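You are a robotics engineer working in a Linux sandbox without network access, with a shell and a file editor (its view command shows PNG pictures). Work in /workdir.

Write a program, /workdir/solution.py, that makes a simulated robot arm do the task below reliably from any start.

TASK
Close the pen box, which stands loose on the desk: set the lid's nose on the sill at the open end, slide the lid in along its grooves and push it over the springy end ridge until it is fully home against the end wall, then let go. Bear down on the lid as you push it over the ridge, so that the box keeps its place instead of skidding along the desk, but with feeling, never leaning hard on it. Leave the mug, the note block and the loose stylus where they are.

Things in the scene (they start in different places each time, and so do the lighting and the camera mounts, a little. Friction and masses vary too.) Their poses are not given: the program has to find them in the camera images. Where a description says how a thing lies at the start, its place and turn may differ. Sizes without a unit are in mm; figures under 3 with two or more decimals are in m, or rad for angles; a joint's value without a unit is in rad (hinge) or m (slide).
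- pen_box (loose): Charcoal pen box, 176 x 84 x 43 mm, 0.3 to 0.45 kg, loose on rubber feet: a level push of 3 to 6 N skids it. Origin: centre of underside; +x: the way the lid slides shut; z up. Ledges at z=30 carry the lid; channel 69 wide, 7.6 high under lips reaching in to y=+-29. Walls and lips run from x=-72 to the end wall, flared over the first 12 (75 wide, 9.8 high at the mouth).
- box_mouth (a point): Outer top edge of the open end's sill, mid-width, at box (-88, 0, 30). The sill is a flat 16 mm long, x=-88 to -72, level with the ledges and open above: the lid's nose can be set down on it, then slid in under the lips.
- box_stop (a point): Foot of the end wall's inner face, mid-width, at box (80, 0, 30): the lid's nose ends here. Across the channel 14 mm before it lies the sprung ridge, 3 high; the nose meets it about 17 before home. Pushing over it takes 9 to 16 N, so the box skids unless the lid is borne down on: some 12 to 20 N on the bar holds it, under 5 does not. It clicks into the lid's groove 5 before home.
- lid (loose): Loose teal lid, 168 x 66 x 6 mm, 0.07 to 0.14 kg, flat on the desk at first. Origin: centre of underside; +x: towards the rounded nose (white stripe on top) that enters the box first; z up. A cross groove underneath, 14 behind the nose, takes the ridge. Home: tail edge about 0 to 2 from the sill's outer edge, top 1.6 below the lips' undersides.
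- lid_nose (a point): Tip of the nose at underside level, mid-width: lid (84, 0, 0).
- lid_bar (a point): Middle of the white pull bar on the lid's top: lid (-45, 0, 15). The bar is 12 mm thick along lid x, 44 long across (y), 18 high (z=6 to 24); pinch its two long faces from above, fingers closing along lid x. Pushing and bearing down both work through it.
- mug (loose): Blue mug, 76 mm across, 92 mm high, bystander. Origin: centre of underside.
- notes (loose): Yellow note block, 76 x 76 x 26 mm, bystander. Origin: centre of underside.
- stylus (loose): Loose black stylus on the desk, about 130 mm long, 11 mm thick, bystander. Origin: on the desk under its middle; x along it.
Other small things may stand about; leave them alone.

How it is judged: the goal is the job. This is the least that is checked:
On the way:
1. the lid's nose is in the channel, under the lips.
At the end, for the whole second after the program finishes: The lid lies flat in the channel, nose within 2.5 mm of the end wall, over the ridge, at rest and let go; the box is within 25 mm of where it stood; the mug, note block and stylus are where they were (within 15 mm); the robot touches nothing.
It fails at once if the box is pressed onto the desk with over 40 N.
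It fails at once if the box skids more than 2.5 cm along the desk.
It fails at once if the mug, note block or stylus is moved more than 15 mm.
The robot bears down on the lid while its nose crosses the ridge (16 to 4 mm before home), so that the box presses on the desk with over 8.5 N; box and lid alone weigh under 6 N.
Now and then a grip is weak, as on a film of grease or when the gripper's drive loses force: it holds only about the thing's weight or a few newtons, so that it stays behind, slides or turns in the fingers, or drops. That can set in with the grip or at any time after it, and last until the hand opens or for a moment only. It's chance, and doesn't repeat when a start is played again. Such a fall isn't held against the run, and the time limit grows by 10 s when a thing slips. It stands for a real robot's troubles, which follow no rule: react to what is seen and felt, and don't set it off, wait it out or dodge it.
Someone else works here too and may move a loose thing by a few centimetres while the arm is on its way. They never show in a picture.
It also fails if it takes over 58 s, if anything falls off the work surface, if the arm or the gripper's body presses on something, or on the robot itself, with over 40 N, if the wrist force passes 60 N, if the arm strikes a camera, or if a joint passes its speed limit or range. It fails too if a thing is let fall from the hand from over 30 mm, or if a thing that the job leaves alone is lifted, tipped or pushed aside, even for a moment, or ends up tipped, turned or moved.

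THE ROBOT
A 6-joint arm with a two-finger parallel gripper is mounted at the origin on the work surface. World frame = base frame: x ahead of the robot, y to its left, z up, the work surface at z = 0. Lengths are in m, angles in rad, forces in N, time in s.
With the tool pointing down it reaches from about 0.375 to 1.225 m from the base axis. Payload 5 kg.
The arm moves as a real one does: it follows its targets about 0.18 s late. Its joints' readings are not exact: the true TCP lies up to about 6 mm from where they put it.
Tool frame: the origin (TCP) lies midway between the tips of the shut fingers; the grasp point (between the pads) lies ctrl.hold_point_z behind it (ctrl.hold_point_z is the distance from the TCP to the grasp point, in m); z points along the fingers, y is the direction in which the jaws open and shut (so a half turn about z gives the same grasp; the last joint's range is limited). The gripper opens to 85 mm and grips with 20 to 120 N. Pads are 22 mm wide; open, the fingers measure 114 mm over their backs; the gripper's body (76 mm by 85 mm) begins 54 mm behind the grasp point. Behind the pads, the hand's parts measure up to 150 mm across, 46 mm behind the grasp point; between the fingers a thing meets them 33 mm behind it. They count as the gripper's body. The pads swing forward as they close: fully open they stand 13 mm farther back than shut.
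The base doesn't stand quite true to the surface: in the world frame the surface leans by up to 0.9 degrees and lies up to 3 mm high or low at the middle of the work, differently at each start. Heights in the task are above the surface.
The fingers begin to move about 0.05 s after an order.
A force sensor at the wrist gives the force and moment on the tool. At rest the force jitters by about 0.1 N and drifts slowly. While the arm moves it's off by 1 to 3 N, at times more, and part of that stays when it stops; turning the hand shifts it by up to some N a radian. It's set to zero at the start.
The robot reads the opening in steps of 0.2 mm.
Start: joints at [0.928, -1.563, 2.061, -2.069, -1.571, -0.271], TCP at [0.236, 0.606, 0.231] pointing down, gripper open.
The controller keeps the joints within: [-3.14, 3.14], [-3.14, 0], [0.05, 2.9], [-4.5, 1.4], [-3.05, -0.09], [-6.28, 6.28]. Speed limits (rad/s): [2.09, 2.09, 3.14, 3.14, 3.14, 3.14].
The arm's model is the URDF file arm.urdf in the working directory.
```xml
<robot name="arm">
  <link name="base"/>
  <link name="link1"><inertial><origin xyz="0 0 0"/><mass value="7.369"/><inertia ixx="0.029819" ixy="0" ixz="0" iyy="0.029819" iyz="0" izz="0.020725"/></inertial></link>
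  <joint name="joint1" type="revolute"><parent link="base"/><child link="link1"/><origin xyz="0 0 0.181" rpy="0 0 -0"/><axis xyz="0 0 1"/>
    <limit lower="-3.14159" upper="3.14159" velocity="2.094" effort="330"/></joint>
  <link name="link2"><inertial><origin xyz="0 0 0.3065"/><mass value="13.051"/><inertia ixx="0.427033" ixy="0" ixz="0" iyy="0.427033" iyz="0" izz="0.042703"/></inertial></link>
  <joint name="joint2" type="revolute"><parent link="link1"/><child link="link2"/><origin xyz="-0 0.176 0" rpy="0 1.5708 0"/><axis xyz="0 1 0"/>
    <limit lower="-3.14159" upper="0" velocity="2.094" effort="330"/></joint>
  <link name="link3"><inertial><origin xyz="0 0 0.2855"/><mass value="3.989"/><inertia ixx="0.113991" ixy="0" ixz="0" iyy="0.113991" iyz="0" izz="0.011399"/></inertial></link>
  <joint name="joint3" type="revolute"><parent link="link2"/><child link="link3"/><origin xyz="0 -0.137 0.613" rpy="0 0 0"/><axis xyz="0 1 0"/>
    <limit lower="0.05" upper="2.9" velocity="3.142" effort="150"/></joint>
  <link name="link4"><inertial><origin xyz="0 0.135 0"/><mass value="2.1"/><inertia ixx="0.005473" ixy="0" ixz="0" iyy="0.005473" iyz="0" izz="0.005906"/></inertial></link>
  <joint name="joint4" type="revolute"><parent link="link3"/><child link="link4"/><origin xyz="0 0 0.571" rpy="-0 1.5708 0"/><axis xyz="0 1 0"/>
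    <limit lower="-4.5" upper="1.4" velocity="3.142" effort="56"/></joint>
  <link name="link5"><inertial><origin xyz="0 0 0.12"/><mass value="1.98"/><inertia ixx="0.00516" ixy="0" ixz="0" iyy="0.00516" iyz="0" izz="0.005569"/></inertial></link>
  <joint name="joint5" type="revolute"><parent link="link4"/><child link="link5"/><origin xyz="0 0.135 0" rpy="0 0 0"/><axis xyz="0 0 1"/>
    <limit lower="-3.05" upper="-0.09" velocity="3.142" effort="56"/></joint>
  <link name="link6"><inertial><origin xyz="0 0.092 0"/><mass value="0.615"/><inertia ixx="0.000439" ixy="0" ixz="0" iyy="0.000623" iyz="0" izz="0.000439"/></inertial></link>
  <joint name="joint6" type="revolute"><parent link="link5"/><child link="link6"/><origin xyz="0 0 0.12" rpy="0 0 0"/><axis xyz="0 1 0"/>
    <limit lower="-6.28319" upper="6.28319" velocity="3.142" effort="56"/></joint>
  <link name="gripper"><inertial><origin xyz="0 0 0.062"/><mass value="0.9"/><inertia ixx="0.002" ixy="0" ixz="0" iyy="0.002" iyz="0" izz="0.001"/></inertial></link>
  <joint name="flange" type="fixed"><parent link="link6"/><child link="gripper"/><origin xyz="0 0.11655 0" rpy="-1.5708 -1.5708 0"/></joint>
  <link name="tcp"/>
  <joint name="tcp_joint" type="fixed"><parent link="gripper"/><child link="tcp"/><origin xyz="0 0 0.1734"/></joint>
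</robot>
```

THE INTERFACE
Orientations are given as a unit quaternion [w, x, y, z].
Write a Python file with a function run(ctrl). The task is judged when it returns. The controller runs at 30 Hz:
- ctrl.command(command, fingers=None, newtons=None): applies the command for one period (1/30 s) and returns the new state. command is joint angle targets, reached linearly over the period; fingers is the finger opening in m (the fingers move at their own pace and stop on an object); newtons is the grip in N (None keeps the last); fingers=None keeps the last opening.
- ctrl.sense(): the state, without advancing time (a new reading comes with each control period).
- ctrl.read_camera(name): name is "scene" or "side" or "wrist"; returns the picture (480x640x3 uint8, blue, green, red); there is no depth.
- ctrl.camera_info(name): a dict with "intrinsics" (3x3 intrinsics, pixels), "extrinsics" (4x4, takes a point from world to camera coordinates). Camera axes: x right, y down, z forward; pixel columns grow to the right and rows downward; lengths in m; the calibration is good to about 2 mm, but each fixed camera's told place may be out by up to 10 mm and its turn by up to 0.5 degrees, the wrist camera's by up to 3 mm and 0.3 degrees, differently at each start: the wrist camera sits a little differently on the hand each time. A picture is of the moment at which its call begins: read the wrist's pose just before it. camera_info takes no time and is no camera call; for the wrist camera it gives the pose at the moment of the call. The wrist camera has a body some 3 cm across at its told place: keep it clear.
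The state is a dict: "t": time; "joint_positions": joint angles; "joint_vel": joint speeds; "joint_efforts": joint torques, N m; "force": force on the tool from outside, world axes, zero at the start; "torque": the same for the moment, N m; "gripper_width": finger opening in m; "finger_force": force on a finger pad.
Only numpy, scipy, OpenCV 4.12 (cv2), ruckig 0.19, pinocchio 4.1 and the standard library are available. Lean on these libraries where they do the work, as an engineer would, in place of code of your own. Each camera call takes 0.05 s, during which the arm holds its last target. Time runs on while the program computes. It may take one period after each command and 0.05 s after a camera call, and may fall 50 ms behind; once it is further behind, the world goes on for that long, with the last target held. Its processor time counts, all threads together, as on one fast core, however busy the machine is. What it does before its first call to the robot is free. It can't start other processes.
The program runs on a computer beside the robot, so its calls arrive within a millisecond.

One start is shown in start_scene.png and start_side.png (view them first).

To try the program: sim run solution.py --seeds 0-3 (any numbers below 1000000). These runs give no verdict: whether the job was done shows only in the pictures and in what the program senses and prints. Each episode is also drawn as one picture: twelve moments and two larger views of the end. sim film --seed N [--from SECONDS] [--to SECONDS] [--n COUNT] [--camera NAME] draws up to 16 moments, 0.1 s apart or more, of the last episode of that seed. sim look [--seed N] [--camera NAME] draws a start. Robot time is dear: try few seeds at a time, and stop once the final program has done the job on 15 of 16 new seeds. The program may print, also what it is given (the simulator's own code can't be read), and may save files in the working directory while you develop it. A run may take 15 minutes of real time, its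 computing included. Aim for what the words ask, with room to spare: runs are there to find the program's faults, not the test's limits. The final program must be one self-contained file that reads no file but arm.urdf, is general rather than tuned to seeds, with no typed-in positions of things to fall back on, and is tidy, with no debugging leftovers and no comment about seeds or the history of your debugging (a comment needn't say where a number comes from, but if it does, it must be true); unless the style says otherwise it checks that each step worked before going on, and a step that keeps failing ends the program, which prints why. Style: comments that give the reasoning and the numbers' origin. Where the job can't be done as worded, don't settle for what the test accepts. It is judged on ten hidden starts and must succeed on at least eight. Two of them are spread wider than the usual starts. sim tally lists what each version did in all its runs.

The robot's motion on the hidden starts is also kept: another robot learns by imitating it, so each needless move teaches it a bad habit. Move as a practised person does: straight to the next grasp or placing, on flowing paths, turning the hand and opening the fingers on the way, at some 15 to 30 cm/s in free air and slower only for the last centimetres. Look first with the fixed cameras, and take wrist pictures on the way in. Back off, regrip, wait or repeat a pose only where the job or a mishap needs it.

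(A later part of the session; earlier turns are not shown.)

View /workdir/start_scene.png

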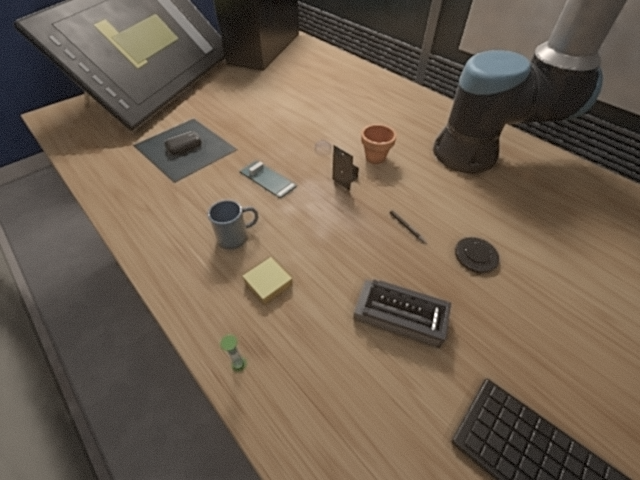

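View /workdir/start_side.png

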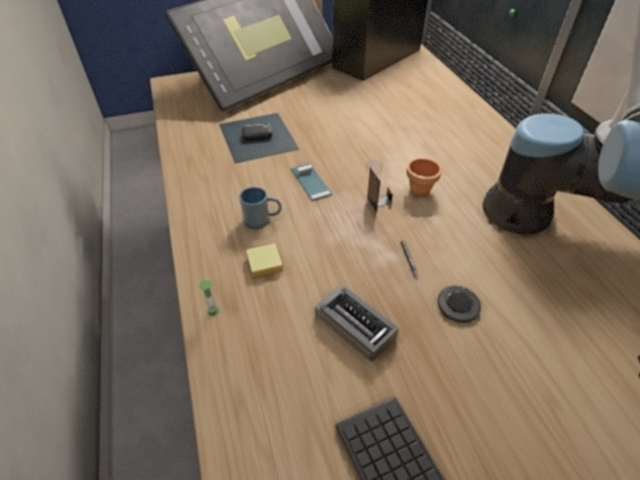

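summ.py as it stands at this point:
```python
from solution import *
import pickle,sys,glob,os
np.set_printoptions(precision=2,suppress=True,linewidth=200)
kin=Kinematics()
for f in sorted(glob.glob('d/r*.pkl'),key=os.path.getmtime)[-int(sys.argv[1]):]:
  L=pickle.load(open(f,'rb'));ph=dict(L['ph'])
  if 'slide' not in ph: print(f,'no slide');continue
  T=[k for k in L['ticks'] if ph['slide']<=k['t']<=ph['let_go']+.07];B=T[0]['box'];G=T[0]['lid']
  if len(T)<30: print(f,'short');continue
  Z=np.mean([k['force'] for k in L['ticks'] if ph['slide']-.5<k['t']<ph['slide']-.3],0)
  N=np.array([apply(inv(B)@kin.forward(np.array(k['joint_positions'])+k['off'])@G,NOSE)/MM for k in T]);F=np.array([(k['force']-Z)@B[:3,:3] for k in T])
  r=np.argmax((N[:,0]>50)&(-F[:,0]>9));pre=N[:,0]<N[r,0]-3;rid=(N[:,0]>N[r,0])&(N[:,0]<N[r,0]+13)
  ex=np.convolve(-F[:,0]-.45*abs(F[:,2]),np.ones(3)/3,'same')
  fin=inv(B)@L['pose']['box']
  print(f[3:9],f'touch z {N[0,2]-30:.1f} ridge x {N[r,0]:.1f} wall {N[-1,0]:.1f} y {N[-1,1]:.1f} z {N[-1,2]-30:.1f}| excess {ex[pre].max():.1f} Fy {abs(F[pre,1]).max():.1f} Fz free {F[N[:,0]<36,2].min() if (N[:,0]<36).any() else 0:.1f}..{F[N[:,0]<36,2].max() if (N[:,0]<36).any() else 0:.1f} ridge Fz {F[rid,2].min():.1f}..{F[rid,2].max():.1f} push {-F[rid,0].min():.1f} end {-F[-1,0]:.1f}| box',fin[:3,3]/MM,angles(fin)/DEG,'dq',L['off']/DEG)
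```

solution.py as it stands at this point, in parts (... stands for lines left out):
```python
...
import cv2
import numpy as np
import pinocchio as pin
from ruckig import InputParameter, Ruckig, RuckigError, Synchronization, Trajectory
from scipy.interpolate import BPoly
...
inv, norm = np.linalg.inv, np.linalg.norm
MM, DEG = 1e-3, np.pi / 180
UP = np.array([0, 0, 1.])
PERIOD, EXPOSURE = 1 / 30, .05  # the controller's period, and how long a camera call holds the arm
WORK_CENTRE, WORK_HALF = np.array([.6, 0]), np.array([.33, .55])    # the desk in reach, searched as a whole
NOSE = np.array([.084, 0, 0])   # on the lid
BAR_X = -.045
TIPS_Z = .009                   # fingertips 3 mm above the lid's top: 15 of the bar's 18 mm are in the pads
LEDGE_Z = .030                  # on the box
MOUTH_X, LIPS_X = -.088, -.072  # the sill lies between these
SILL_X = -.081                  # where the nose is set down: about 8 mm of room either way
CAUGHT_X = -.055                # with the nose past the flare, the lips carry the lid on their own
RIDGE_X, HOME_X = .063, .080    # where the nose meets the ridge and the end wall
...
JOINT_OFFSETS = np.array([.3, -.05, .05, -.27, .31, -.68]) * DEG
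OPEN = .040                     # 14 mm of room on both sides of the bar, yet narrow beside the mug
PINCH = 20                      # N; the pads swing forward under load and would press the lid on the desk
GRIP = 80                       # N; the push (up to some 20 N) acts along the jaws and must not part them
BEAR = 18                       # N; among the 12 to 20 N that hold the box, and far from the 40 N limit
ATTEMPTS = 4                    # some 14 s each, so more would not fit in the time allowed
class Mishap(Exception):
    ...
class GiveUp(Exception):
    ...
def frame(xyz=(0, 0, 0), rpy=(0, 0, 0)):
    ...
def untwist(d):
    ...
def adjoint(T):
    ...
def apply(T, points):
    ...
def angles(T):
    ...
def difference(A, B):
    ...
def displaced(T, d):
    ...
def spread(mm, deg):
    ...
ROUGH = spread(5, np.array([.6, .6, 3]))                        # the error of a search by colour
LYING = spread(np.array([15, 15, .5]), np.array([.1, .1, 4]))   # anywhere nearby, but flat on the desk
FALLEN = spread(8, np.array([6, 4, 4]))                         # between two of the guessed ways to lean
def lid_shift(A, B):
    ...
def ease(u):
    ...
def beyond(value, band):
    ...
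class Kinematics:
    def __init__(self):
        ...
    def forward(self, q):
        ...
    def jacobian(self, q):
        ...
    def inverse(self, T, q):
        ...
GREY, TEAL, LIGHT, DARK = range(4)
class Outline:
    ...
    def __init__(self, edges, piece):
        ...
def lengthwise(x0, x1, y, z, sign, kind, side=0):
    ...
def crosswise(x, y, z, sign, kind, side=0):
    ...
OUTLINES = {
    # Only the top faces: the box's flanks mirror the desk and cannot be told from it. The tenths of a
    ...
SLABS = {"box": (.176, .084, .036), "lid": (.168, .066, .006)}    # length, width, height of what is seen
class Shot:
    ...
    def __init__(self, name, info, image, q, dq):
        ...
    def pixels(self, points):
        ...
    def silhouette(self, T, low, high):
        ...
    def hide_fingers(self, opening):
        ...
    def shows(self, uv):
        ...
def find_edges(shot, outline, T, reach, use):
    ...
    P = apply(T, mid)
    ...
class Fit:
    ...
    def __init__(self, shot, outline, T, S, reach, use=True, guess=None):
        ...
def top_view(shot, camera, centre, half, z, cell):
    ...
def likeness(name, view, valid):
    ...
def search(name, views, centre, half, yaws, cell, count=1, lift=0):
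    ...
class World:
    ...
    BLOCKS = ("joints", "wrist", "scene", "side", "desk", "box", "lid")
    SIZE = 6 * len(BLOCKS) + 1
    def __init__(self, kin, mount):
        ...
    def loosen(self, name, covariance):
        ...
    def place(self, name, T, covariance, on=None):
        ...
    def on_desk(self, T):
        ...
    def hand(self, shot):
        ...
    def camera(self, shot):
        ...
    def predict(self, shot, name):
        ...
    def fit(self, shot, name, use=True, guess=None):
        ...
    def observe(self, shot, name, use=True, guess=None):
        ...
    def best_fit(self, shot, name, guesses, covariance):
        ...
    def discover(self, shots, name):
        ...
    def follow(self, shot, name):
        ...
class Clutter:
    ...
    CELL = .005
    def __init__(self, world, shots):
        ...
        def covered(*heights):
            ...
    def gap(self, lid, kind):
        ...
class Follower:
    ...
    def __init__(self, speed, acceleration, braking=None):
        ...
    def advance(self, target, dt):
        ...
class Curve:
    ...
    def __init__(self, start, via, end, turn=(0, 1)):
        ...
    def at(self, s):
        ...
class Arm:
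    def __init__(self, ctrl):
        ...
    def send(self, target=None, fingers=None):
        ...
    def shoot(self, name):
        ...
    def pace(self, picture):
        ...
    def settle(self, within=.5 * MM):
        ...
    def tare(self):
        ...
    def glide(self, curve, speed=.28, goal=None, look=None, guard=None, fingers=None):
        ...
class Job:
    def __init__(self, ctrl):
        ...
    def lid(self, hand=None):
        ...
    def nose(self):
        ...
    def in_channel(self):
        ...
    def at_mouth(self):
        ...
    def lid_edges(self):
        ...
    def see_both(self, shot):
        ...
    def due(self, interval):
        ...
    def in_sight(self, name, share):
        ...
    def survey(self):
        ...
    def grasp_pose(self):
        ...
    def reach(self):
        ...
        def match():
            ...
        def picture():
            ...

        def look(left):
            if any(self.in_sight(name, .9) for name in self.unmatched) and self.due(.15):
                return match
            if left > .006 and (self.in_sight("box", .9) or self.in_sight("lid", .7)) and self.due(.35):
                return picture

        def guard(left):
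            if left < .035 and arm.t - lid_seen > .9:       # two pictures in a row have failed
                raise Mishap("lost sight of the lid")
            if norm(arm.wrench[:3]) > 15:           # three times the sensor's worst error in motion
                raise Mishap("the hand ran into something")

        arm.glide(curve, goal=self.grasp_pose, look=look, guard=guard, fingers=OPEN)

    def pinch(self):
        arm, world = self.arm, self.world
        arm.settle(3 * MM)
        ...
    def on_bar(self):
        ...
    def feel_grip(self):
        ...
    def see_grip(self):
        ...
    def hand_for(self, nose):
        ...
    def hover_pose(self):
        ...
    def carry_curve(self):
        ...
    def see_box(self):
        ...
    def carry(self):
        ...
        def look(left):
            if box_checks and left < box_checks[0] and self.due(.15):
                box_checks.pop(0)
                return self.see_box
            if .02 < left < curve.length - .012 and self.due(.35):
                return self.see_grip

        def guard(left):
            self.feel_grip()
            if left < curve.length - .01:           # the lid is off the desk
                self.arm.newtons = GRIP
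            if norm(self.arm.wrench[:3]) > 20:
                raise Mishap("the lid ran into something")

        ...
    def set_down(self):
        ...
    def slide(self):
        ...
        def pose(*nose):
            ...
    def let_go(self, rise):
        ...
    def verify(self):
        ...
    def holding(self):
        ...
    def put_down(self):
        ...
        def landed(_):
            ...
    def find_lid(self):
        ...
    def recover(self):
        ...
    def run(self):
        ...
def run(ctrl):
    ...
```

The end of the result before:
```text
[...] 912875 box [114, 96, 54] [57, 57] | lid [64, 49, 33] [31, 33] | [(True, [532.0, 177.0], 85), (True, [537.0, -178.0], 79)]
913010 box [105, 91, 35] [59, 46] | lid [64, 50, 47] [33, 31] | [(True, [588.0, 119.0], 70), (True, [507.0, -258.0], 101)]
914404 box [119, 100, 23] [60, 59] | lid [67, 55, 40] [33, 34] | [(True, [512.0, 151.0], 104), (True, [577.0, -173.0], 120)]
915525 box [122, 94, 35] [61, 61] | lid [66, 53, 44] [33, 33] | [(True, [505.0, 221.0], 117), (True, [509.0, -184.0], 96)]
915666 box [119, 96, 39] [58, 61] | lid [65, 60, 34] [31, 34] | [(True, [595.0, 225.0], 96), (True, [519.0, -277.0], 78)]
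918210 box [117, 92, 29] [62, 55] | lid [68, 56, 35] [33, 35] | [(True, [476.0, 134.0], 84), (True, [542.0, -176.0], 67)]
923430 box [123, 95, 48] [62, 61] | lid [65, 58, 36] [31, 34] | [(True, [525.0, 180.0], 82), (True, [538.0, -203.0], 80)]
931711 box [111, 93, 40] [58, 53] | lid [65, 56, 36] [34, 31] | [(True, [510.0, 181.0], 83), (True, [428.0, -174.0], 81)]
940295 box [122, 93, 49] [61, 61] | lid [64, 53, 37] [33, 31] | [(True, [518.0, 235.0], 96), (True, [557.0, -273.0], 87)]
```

```bash
cd /workdir; python - <<'EOF'
exec(open('edlib.py').read())
rep('''        def guard(left):
            if left < .035''','''        def turned():       # seen from close by, the lid points quite another way: too much for a bend
            return norm(difference(self.grasp_pose(), end)[3:]) > 60 * DEG

        def guard(left):
            if left < .035''')
rep('''                raise Mishap("the hand ran into something")

        arm.glide(curve, goal=self.grasp_pose, look=look, guard=guard, fingers=OPEN)
''','''                raise Mishap("the hand ran into something")
            return turned()

        arm.glide(curve, goal=self.grasp_pose, look=look, guard=guard, fingers=OPEN)
        if turned():
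            self.reach()
''')
save()
EOF
cat > hook.py <<'E'
_d=World.discover
def discover(s,shots,name):
    key=int(abs(LOG['shots'][1]['told'][0,3])*1e6)
    r=_d(s,shots,name)
    if (key==923430 and name=='box') or (key==911126 and name=='lid'): s.place(name,s.pose[name]@frame((0,0,0),(0,0,np.pi)),spread(np.array([4,4,.5]),np.array([.1,.1,1])),'desk');print('flipped',name)
    return r
World.discover=discover
E
sim run dev.py --seeds 4-5; rm hook.py; python summ.py 2; sed -n '/^class Job/,$p' solution.py
```

```text
seed 4: ran (15.17 s, 0.12 s of it while the program computed)
  peaks (forces smoothed over 0.04 s; joint_speed as a share of its limit): {'wrist_N': 24.1, 'joint_speed': 0.34}
  printed:
    flipped box
    Closed: the nose is seen -0.4 mm from the end wall.
    923430 survey@0.0 reach@0.0 pinch@4.79 carry@5.16 set_down@6.99 slide@7.72 let_go@12.76 verify@13.82
seed 5: ran (20.63 s, 0.1 s of it while the program computed)
  peaks (forces smoothed over 0.04 s; joint_speed as a share of its limit): {'wrist_N': 27.04, 'joint_speed': 0.54}
  printed:
    flipped lid
    Closed: the nose is seen 0.0 mm from the end wall.
    911126 survey@0.0 reach@0.0 reach@3.33 pinch@10.13 carry@10.5 set_down@12.58 slide@13.32 let_go@18.22 verify@19.28
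seed 4 drawn, picture: /workdir/pics/film_38_4.png
seed 5 drawn, picture: /workdir/pics/film_38_5.png
2 run
923430 touch z -0.0 ridge x 64.1 wall 80.6 y 0.1 z -0.3| excess 0.8 Fy 1.5 Fz free -1.0..2.2 ridge Fz 19.4..21.6 push 13.5 end 3.1| box [0.27 0.08 0.04] [ 0.03 -0.01 -0.1 ] dq [ 0.3   0.03  0.07 -0.24  0.36 -0.75]
911126 touch z 0.0 ridge x 64.2 wall 81.0 y 0.2 z 1.2| excess 0.4 Fy 1.2 Fz free -0.8..3.7 ridge Fz 19.1..25.4 push 13.9 end 2.5| box [1.42 1.26 0.33] [ 0.03 -0.04  0.02] dq [ 0.35 -0.07  0.04 -0.22  0.42 -0.82]
class Job:
    def __init__(self, ctrl):
        self.arm = Arm(ctrl)
        self.world = self.arm.world
        self.clutter = None
        self.last_look = 0.             # when the last picture was taken on the move
        self.last_firm = 0.             # when the grip was last felt to be firm
        self.on_desk = True             # whether the lid, when not held, lies flat on the desk
        self.grip_pose = None           # the lid in the hand when it was taken
        self.taken_from = None          # the lid's last place on the desk
        self.unmatched = ["box", "lid"]   # things that the wrist camera has yet to see
        self.zero = None                # the force sensor's reading with nothing touched

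    # ---- what is where

    def lid(self, hand=None):
        if not self.world.held:
            return self.world.pose["lid"]
        return (self.arm.hand if hand is None else hand) @ self.world.pose["lid"]

    def nose(self):
        """The nose in the box's frame."""
        return apply(inv(self.world.pose["box"]) @ self.lid(), NOSE)

    def in_channel(self):
        x, y, z = self.nose()
        return x > CAUGHT_X and abs(y) < .008 and abs(z - LEDGE_Z) < .007

    def at_mouth(self):
        x, y, z = self.nose()
        return MOUTH_X - .003 < x <= CAUGHT_X and abs(y) < .012 and abs(z - LEDGE_Z) < .012

    def lid_edges(self):
        """The pieces of the lid's outline that the box's lips and walls do not cover."""
        x, y, z = apply(inv(self.world.pose["box"]) @ self.lid(), OUTLINES["lid"].mid).T
        return ~((x > LIPS_X - .008) & (np.abs(y) > .024) & (np.abs(y) < .045) & (z > .025) & (z < .043))

    def see_both(self, shot):
        """Observe the box with the lid in its channel, then the lid. Of the box, the outer walls and the
        end wall keep their looks."""
        box = OUTLINES["box"]
        found = self.world.observe(shot, "box", np.where(box.across, box.mid[:, 0] > 0, box.kind == GREY))
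        return self.world.observe(shot, "lid", self.lid_edges()) and found

    def due(self, interval):
        if self.arm.t - self.last_look < interval:
            return False
        self.last_look = self.arm.t
        return True

    def in_sight(self, name, share):
        """Whether the wrist camera would now see this share of a thing above the fingers."""
        info = self.arm.ctrl.camera_info("wrist")
        points = apply(np.array(info["extrinsics"]) @ self.world.pose[name], OUTLINES[name].mid)
        u, v, w = np.array(info["intrinsics"]) @ points.T
        return np.mean((u > 5 * w) & (u < 635 * w) & (v > 5 * w) & (v < 330 * w)) >= share

    def survey(self):
        pads = self.arm.shoot("wrist")
        pads.hidden[:] = 0
        self.world.observe(pads, "pads")            # they show how the camera sits on the hand
        for _ in range(3):
            shots = [self.arm.shoot("scene"), self.arm.shoot("side")]
            missing = [name for name in ("box", "lid") if not self.world.discover(shots, name)]
            if not missing:
                self.clutter = Clutter(self.world, shots)
                return
        raise GiveUp(f"cannot find the {' or the '.join(missing)}")

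    # ---- taking the lid

    def grasp_pose(self):
        return self.world.pose["lid"] @ frame((BAR_X, 0, TIPS_Z))

    def reach(self):
        """Swing to the bar, seeing the box and then the lid with the wrist camera on the way."""
        arm, world = self.arm, self.world
        start, end = arm.target, self.grasp_pose()
        a, b = start[:3, 3], end[:3, 3]
        rise = end[:3, 2] * max(a[2] - b[2], .03)   # keep the height until nearly there: the desk is cluttered
        # The camera looks out to the hand's side. Bow the path if the box would lie too far out for it.
        middle = (a + b + rise) / 2
        if norm(b - a) > .4:
            aside = np.cross(UP, b - a) / norm((b - a)[:2])
            out = (world.pose["box"][:3, 3] - a) @ aside
            middle = middle + aside * np.clip(2.4 * (out - .11), 0, .3)     # the curve goes 0.42 of the way
        curve = Curve(start, [middle, b + rise, b + .6 * rise], end, (0, .6))
        lid_seen = -np.inf

        def match():
            # A fixed camera's error and a thing's being moved look alike, unless that camera sees the
            # thing just before the wrist camera first does.
            shot = arm.shoot("scene")
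            for name in [name for name in self.unmatched if self.in_sight(name, .7)]:
                self.unmatched.remove(name)
                if not world.follow(shot, name):
                    world.place(name, world.pose[name], LYING, "desk")
            self.last_look -= .25

        def picture():
            nonlocal lid_seen
            shot = arm.shoot("wrist")
            if self.on_desk and "box" not in self.unmatched and self.in_sight("box", .6):
                world.follow(shot, "box")
            if "lid" not in self.unmatched and (
                    world.follow(shot, "lid") if self.on_desk else world.observe(shot, "lid", self.lid_edges())):
                lid_seen = arm.t

        def look(left):
            if any(self.in_sight(name, .9) for name in self.unmatched) and self.due(.15):
                return match
            if left > .006 and (self.in_sight("box", .9) or self.in_sight("lid", .7)) and self.due(.35):
                return picture

        def turned():       # seen from close by, the lid points quite another way: too much for a bend
            return norm(difference(self.grasp_pose(), end)[3:]) > 60 * DEG

        def guard(left):
            if left < .035 and arm.t - lid_seen > .9:       # two pictures in a row have failed
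                raise Mishap("lost sight of the lid")
            if norm(arm.wrench[:3]) > 15:           # three times the sensor's worst error in motion
                raise Mishap("the hand ran into something")
            return turned()

        arm.glide(curve, goal=self.grasp_pose, look=look, guard=guard, fingers=OPEN)
        if turned():
            self.reach()

    def pinch(self):
        arm, world = self.arm, self.world
        arm.settle(3 * MM)
        if self.in_channel():                       # the last chance to read the sensor with nothing touched
            self.zero = arm.tare()
        widths, arm.newtons = [], PINCH
        while len(widths) < 30 and not (len(widths) > 5 and np.ptp(widths[-3:]) < .3 * MM):
            arm.send(fingers=0.)
            widths.append(arm.width)
        if not self.on_bar():
            raise Mishap(f"the fingers closed to {arm.width / MM:.0f} mm, not on the bar")
        # The pads centre the bar and square it; its height, roll and place along the pads stay as seen.
        self.taken_from = world.pose["lid"] if self.on_desk else self.taken_from
        seen = inv(arm.hand) @ world.pose["lid"]
        _, y, z = apply(seen, (BAR_X, 0, 0))
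        self.grip_pose = frame((-BAR_X, y, z), (angles(seen)[0], 0, 0))
        world.place("lid", self.grip_pose, spread(np.array([.3, 1, 1]), np.array([.3, .2, .2])))
        world.held, self.last_firm = True, arm.t

    def on_bar(self):
        return .008 < self.arm.width < .014         # the bar is 12 mm thick, and the pads give up to 2.5 mm

    def feel_grip(self):
        if not self.on_bar():
            raise Mishap("the lid slipped: the fingers' opening changed")
        if self.arm.state["finger_force"] > PINCH / 2:
            self.last_firm = self.arm.t
        elif self.arm.t > self.last_firm + .2:
            raise Mishap("the grip has lost its force")

    def see_grip(self):
        """Check that the lid still sits in the hand as it was taken, and refine how it does."""
        world, shot, use = self.world, self.arm.shoot("wrist"), self.lid_edges()
        world.loosen("lid", spread(np.array([.05, .15, .15]), np.array([.1, .03, .03])))    # along the pads, mostly
        fit = world.fit(shot, "lid", use)
        if fit.hits < .8 * fit.seen or not fit.good:
            # Glare can wipe out edges too, so it is a slip only if a clearly other pose fits better or none does.
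            other = Fit(shot, OUTLINES["lid"], world.predict(shot, "lid")[0], spread(4, 3), 12, use)
            if fit.hits < .35 * fit.seen or (other.hits > fit.hits + 3 and lid_shift(other.pose, fit.pose) > .003):
                raise Mishap("the lid slipped in the fingers")
            if not fit.good:
                world.loosen("lid", spread(1, .3))
        world.observe(shot, "lid", use)
        if lid_shift(world.pose["lid"], self.grip_pose) > .006:
            raise Mishap("the lid is creeping out of the fingers")

    # ---- bringing it to the box

    def hand_for(self, nose):
        """The hand pose that puts the nose at this place on the box, the lid parallel to the ledges."""
        return self.world.pose["box"] @ frame(np.subtract(nose, NOSE)) @ inv(self.world.pose["lid"])

    def hover_pose(self):
        return self.hand_for((SILL_X, 0, LEDGE_Z + .005))       # heights are seen to some 2 mm

    def carry_curve(self):
        """A low arc, so that a fall does no harm; bowed or raised only if something is in the way."""
        start, end = self.arm.target, self.hover_pose()
        if self.at_mouth():                         # straight up could hook the nose under the lips
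            return Curve(start, [self.hand_for((SILL_X - .003, 0, LEDGE_Z))[:3, 3]], end)
        a, b = start[:3, 3], end[:3, 3] - .04 * end[:3, 0]      # the nose comes in along the box's length
        options = []
        for z, price in ((.075, 0), (.17, 6)):      # the arcs peak with the lid some 5 and 12 cm up
            for bow in (0, -.07, .07, -.14, .14):
                middle = (a + b) / 2 + bow * np.cross(UP, b - a) / norm(b - a)
                curve = Curve(start, [(*a[:2], z), (*middle[:2], z), (*b[:2], z - .015)], end, (.1, .85))
                lids = [self.lid(curve.at(s)) for s in np.linspace(0, curve.length, 14)[1:-1]]
                # Up to the height of the mug and a centimetre more, keep 15 mm from tall things.
                crowding = sum(max(0, .015 - self.clutter.gap(lid, "tall")) for lid in lids if lid[2, 3] < .105)
                if crowding == 0 and not options:
                    return curve
                options.append((300 * crowding + 15 * abs(bow) + price, curve))
        return min(options, key=lambda option: option[0])[1]

    def see_box(self):
        """The held lid keeps the box out of the wrist camera's view, so the fixed ones watch it. One is
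        enough to say that it stands where it did; if it does not, both place it anew."""
        world, before = self.world, self.world.pose["box"]
        found = world.follow(self.arm.shoot("scene"), "box")
        if not found or norm(difference(world.pose["box"], before)[:3]) > .003:
            found = world.follow(self.arm.shoot("side"), "box") or found
        return found

    def carry(self):
        curve = self.carry_curve()
        box_checks = [left for left in (.6 * curve.length, .06) if left > .05]

        def look(left):
            if box_checks and left < box_checks[0] and self.due(.15):
                box_checks.pop(0)
                return self.see_box
            if .02 < left < curve.length - .012 and self.due(.35):
                return self.see_grip

        def guard(left):
            self.feel_grip()
            if left < curve.length - .01:           # the lid is off the desk
                self.arm.newtons = GRIP
            if norm(self.arm.wrench[:3]) > 20:
                raise Mishap("the lid ran into something")

        self.arm.glide(curve, .22, self.hover_pose, look, guard)

    def set_down(self):
        """Check that all is lined up, then lower the nose until it is felt to touch the sill."""
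        arm = self.arm
        if not self.see_box():
            raise Mishap("lost sight of the box")
        if norm(difference(self.hover_pose(), arm.target)[:3]) > .004:
            self.carry()
        self.see_grip()
        arm.settle(1 * MM)
        self.zero = arm.tare()
        start, error = arm.target, difference(self.hover_pose(), arm.target)
        for k in range(1, 30):                      # at 15 mm/s, to 7 mm below where the sill should be
            arm.send(displaced(start, error * ease(k / 8) - np.r_[.015 * k * PERIOD * UP, 0, 0, 0]))
            self.feel_grip()
            # The moment is the finer sense: 0.5 N at the nose, 0.13 m out, is ten times its jitter.
            if k > 3 and -(arm.wrench - self.zero)[3:] @ arm.target[:3, 1] > .06:
                return
        raise Mishap("the nose did not meet the sill")

    # ---- closing

    def slide(self):
        """Slide the lid in, bear down, push it over the ridge, and stop on feeling the end wall."""
        arm, world = self.arm, self.world
        box, grip, arm.newtons = world.pose["box"], world.pose["lid"], GRIP
        # Start from where the lid is felt to lie. If it hangs askew, level it about where it is borne.
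        lid = inv(box) @ self.lid()
        arm_length = min(apply(lid, NOSE)[0] - MOUTH_X, NOSE[0] - BAR_X)
        x, y, z = apply(lid, NOSE - (arm_length, 0, 0)) + (arm_length, 0, 0)

        if x < CAUGHT_X:
            z += .0007                              # about how far the grip had flexed when the touch was felt

        def pose(*nose):
            return box @ frame(np.subtract(nose, NOSE)) @ inv(grip)

        askew, started = difference(arm.hand, pose(x, y, z)), arm.t
        checks = [at for at in (CAUGHT_X + .005, .005) if at > x + .01]
        speed = sag = peak = blocked = 0
        friction, clicked = 6., x > HOME_X - .005
        while arm.t < started + 12:
            nose = apply(inv(box) @ arm.hand @ grip, NOSE)
            force = (arm.wrench - self.zero)[:3] @ box[:3, :3]
            push, side, load = -force[0], force[1], force[2]
            self.feel_grip()

            # Bear down from when the bar is over the box (nose at 41 mm), in full well before the ridge.
            wanted = BEAR * min(ease((nose[0] - .036) / .016), ease((arm.t - started) / .6))
            if nose[0] < RIDGE_X - .006 and arm.t > started + .5:
                # Friction takes under 0.45 of the load; 3 N more would already skid the box.
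                blocked = blocked + 1 if push - .45 * abs(load) > 2.6 else 0
                if blocked >= 3:
                    raise Mishap("the lid is stuck in the channel")
            if RIDGE_X - .009 < nose[0] < RIDGE_X - .004 and load > 8:
                friction = push * BEAR / load
            # The push drops sharply as the ridge clicks into the groove; its next rise is the end wall.
            peak = max(peak, push)
            clicked = clicked or (nose[0] > HOME_X - .009 and push < peak - 5 and push < friction + 1)
            if clicked and push > friction + 5:
                return
            if push > 26 or load > 30 or nose[0] > HOME_X + .007:
                raise Mishap("the lid does not go home as it should")

            if clicked or x > HOME_X - .001:
                pace = .005                         # the arm stops 0.18 s late, and the wall is hard
            elif x > RIDGE_X - .006:
                pace = np.interp(load, [11, 15], [0, .016])     # never onto the ridge without the load
            else:
                pace = np.interp(x, [-.062, -.045, .025, .047], [.04, .08, .08, .016])
            picture = checks and nose[0] > checks[0]
            dt = arm.pace(picture)
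            speed += np.clip(pace - speed, -.3 * dt, .15 * dt)
            x += speed * dt
            # Give way to what the walls and ledges ask. The arm's stiffness is some 25 N/mm and it lags,
            # so 0.12 mm/s per N is as quick as stays calm; the dead bands cover the sensor's errors.
            y += .0003 * beyond(side, 1.5) * dt
            z += .00012 * (beyond(load - wanted - 1, 1) if wanted > 1 else beyond(load - .5, 1.5)) * dt
            sag += 2 * (y - nose[1]) * dt           # under load the arm also yields sideways: take that out
            arm.send(displaced(pose(x, y + sag, z - wanted / 35e3), askew * (1 - ease((arm.t - started) / .5))))
            if picture:
                checks.pop(0)
                self.see_grip()
        raise Mishap("the lid does not get home in time")

    def let_go(self, rise):
        """Take the load off, open, and lift the hand clear."""
        arm, lid = self.arm, self.lid()
        if self.world.held:
            x, y, _ = self.nose()
            doubt = spread(np.array([4, 1.5, 1]), np.array([.5, 1, .5]))
            if self.in_channel() and x > .01:       # with its middle over the box, the lid lies flat on the ledges
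                lid = self.world.pose["box"] @ frame(np.array([x, y, LEDGE_Z]) - NOSE)
                doubt = spread(np.array([4, 1.5, .2]), np.array([.1, .1, .5]))
            self.world.held = False
            self.world.place("lid", lid, doubt, "box")
            self.world.loosen("box", spread(np.array([2, 1, 0]), np.array([0, 0, .5])))     # it may have crept
        arm.send(arm.hand, fingers=OPEN)
        for _ in range(15):
            if arm.width > .02:
                break
            arm.send()
        level = frame(arm.target[:3, 3] + rise * UP, (0, 0, angles(arm.target)[2]))
        arm.glide(Curve(arm.target, [arm.target[:3, 3] + rise / 2 * arm.target[:3, 2]], level, (.3, 1)))
        arm.settle(4 * MM)

    def verify(self):
        """See from above that the lid is home and has stayed there."""
        if not any(self.see_both(self.arm.shoot("wrist")) for _ in range(2)):
            raise Mishap("cannot see that the lid is home")
        if not self.in_channel() or self.nose()[0] < HOME_X - .002:
            raise Mishap(f"the lid is {(HOME_X - self.nose()[0]) / MM:.1f} mm short of home")

    # ---- after a mishap

    def holding(self):
        return self.world.held and self.arm.width > .005

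    def put_down(self):
        """Lay a badly held lid on the nearest bare desk, which at worst is where it was taken from."""
        arm, world = self.arm, self.world
        box, here = world.pose["box"], world.on_desk(self.lid())
        if self.nose()[0] > MOUTH_X - .015:
            here = frame(box[:3, 0] * (MOUTH_X - .015 - self.nose()[0])) @ here
        way = difference(self.taken_from, here)
        spots = [displaced(here, way * share) for share in np.linspace(0, 1, 9)]
        spot = next((spot for spot in spots if self.clutter.gap(spot, "any") > 0), spots[-1])
        end = spot @ inv(self.grip_pose)
        arm.newtons, zero = PINCH, arm.tare()

        def landed(_):
            return not self.holding() or (arm.wrench - zero)[2] > 5

        # The lid may have slid down by the pads' 15 mm of hold and land early, so that stretch is felt out.
        near = frame(np.clip(arm.target[2, 3] - end[2, 3], 0, .015) * UP) @ end
        above = (*end[:2, 3], max(arm.target[2, 3], near[2, 3]))
        if self.holding() and norm(difference(near, arm.target)[:3]) > .005:
            arm.glide(Curve(arm.target, [above] * 3, near, (0, .7)), .15, guard=landed)
        if not landed(0):
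            arm.glide(Curve(arm.target, [], frame(-.002 * UP) @ end), .02, guard=landed)

    def find_lid(self):
        """From above, find the lid however it lies: in the channel, on the desk, or leaning on the box."""
        arm, world = self.arm, self.world
        wrist, self.unmatched = arm.shoot("wrist"), []
        if self.in_channel() and self.see_both(wrist):
            self.on_desk = False
            return
        fixed = [arm.shoot("scene"), arm.shoot("side")]
        for shot in (wrist, *fixed):
            world.follow(shot, "box")
        camera = world.camera(wrist)
        # Ways to lie, as (height of the middle, roll, pitch): flat, one end or side on the sill, on the box.
        leans = [(0, 0, 0), (.015, 0, -.18), (.015, 0, .18), (.015, .4, 0), (.015, -.4, 0), (.03, 0, 0), (.043, 0, 0)]
        guesses = [world.pose["lid"]]
        for z in {lean[0] for lean in leans}:
            x, y, yaw = search("lid", [(wrist, camera)], world.pose["lid"][:3, 3], .12,
                               np.arange(0, 180, 6) * DEG, .005, lift=z)[0]
            guesses += [frame((x, y, z), (roll, pitch, yaw + flip))
                        for height, roll, pitch in leans if height == z for flip in (0, np.pi)]
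        fit = world.best_fit(wrist, "lid", guesses, FALLEN)
        if fit.good and fit.hits >= 16:
            lid = camera @ fit.pose
            off_desk = difference(lid, world.on_desk(lid))
            self.on_desk = abs(off_desk[2]) < .006 and norm(off_desk[3:]) < 4 * DEG
            if self.on_desk:
                world.place("lid", world.on_desk(lid), LYING, "desk")
            else:
                world.place("lid", lid, spread(4, 2))
            world.observe(wrist, "lid", self.lid_edges())
        elif world.discover(fixed, "lid"):
            self.on_desk = True
        else:
            raise GiveUp("cannot find the lid again")
        if world.pose["lid"][2, 2] < np.cos(35 * DEG):
            raise GiveUp("the lid stands too steeply to be taken from above")

    def recover(self):
        """Get the lid safely out of the hand (which also ends a weak grip) and see where it is."""
        if self.holding() and not self.in_channel():
            self.put_down()
        self.let_go(max(.11 - self.arm.target[2, 3], .01))      # from this height the camera sees 25 cm each way
        self.find_lid()

    def run(self):
        self.survey()
        for _ in range(ATTEMPTS):
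            try:
                self.reach()
                self.pinch()
                if not self.in_channel():
                    self.carry()
                    self.set_down()
                self.slide()
                self.let_go(.06)
                self.verify()
                print(f"Closed: the nose is seen {(HOME_X - self.nose()[0]) / MM:.1f} mm from the end wall.")
                return
            except Mishap as mishap:
                print(f"At {self.arm.t:.1f} s {mishap}.")
                self.recover()
        raise GiveUp(f"no success in {ATTEMPTS} attempts")


def run(ctrl):
    try:
        Job(ctrl).run()
    except GiveUp as reason:
        print(f"Stopped: {reason}.")
```

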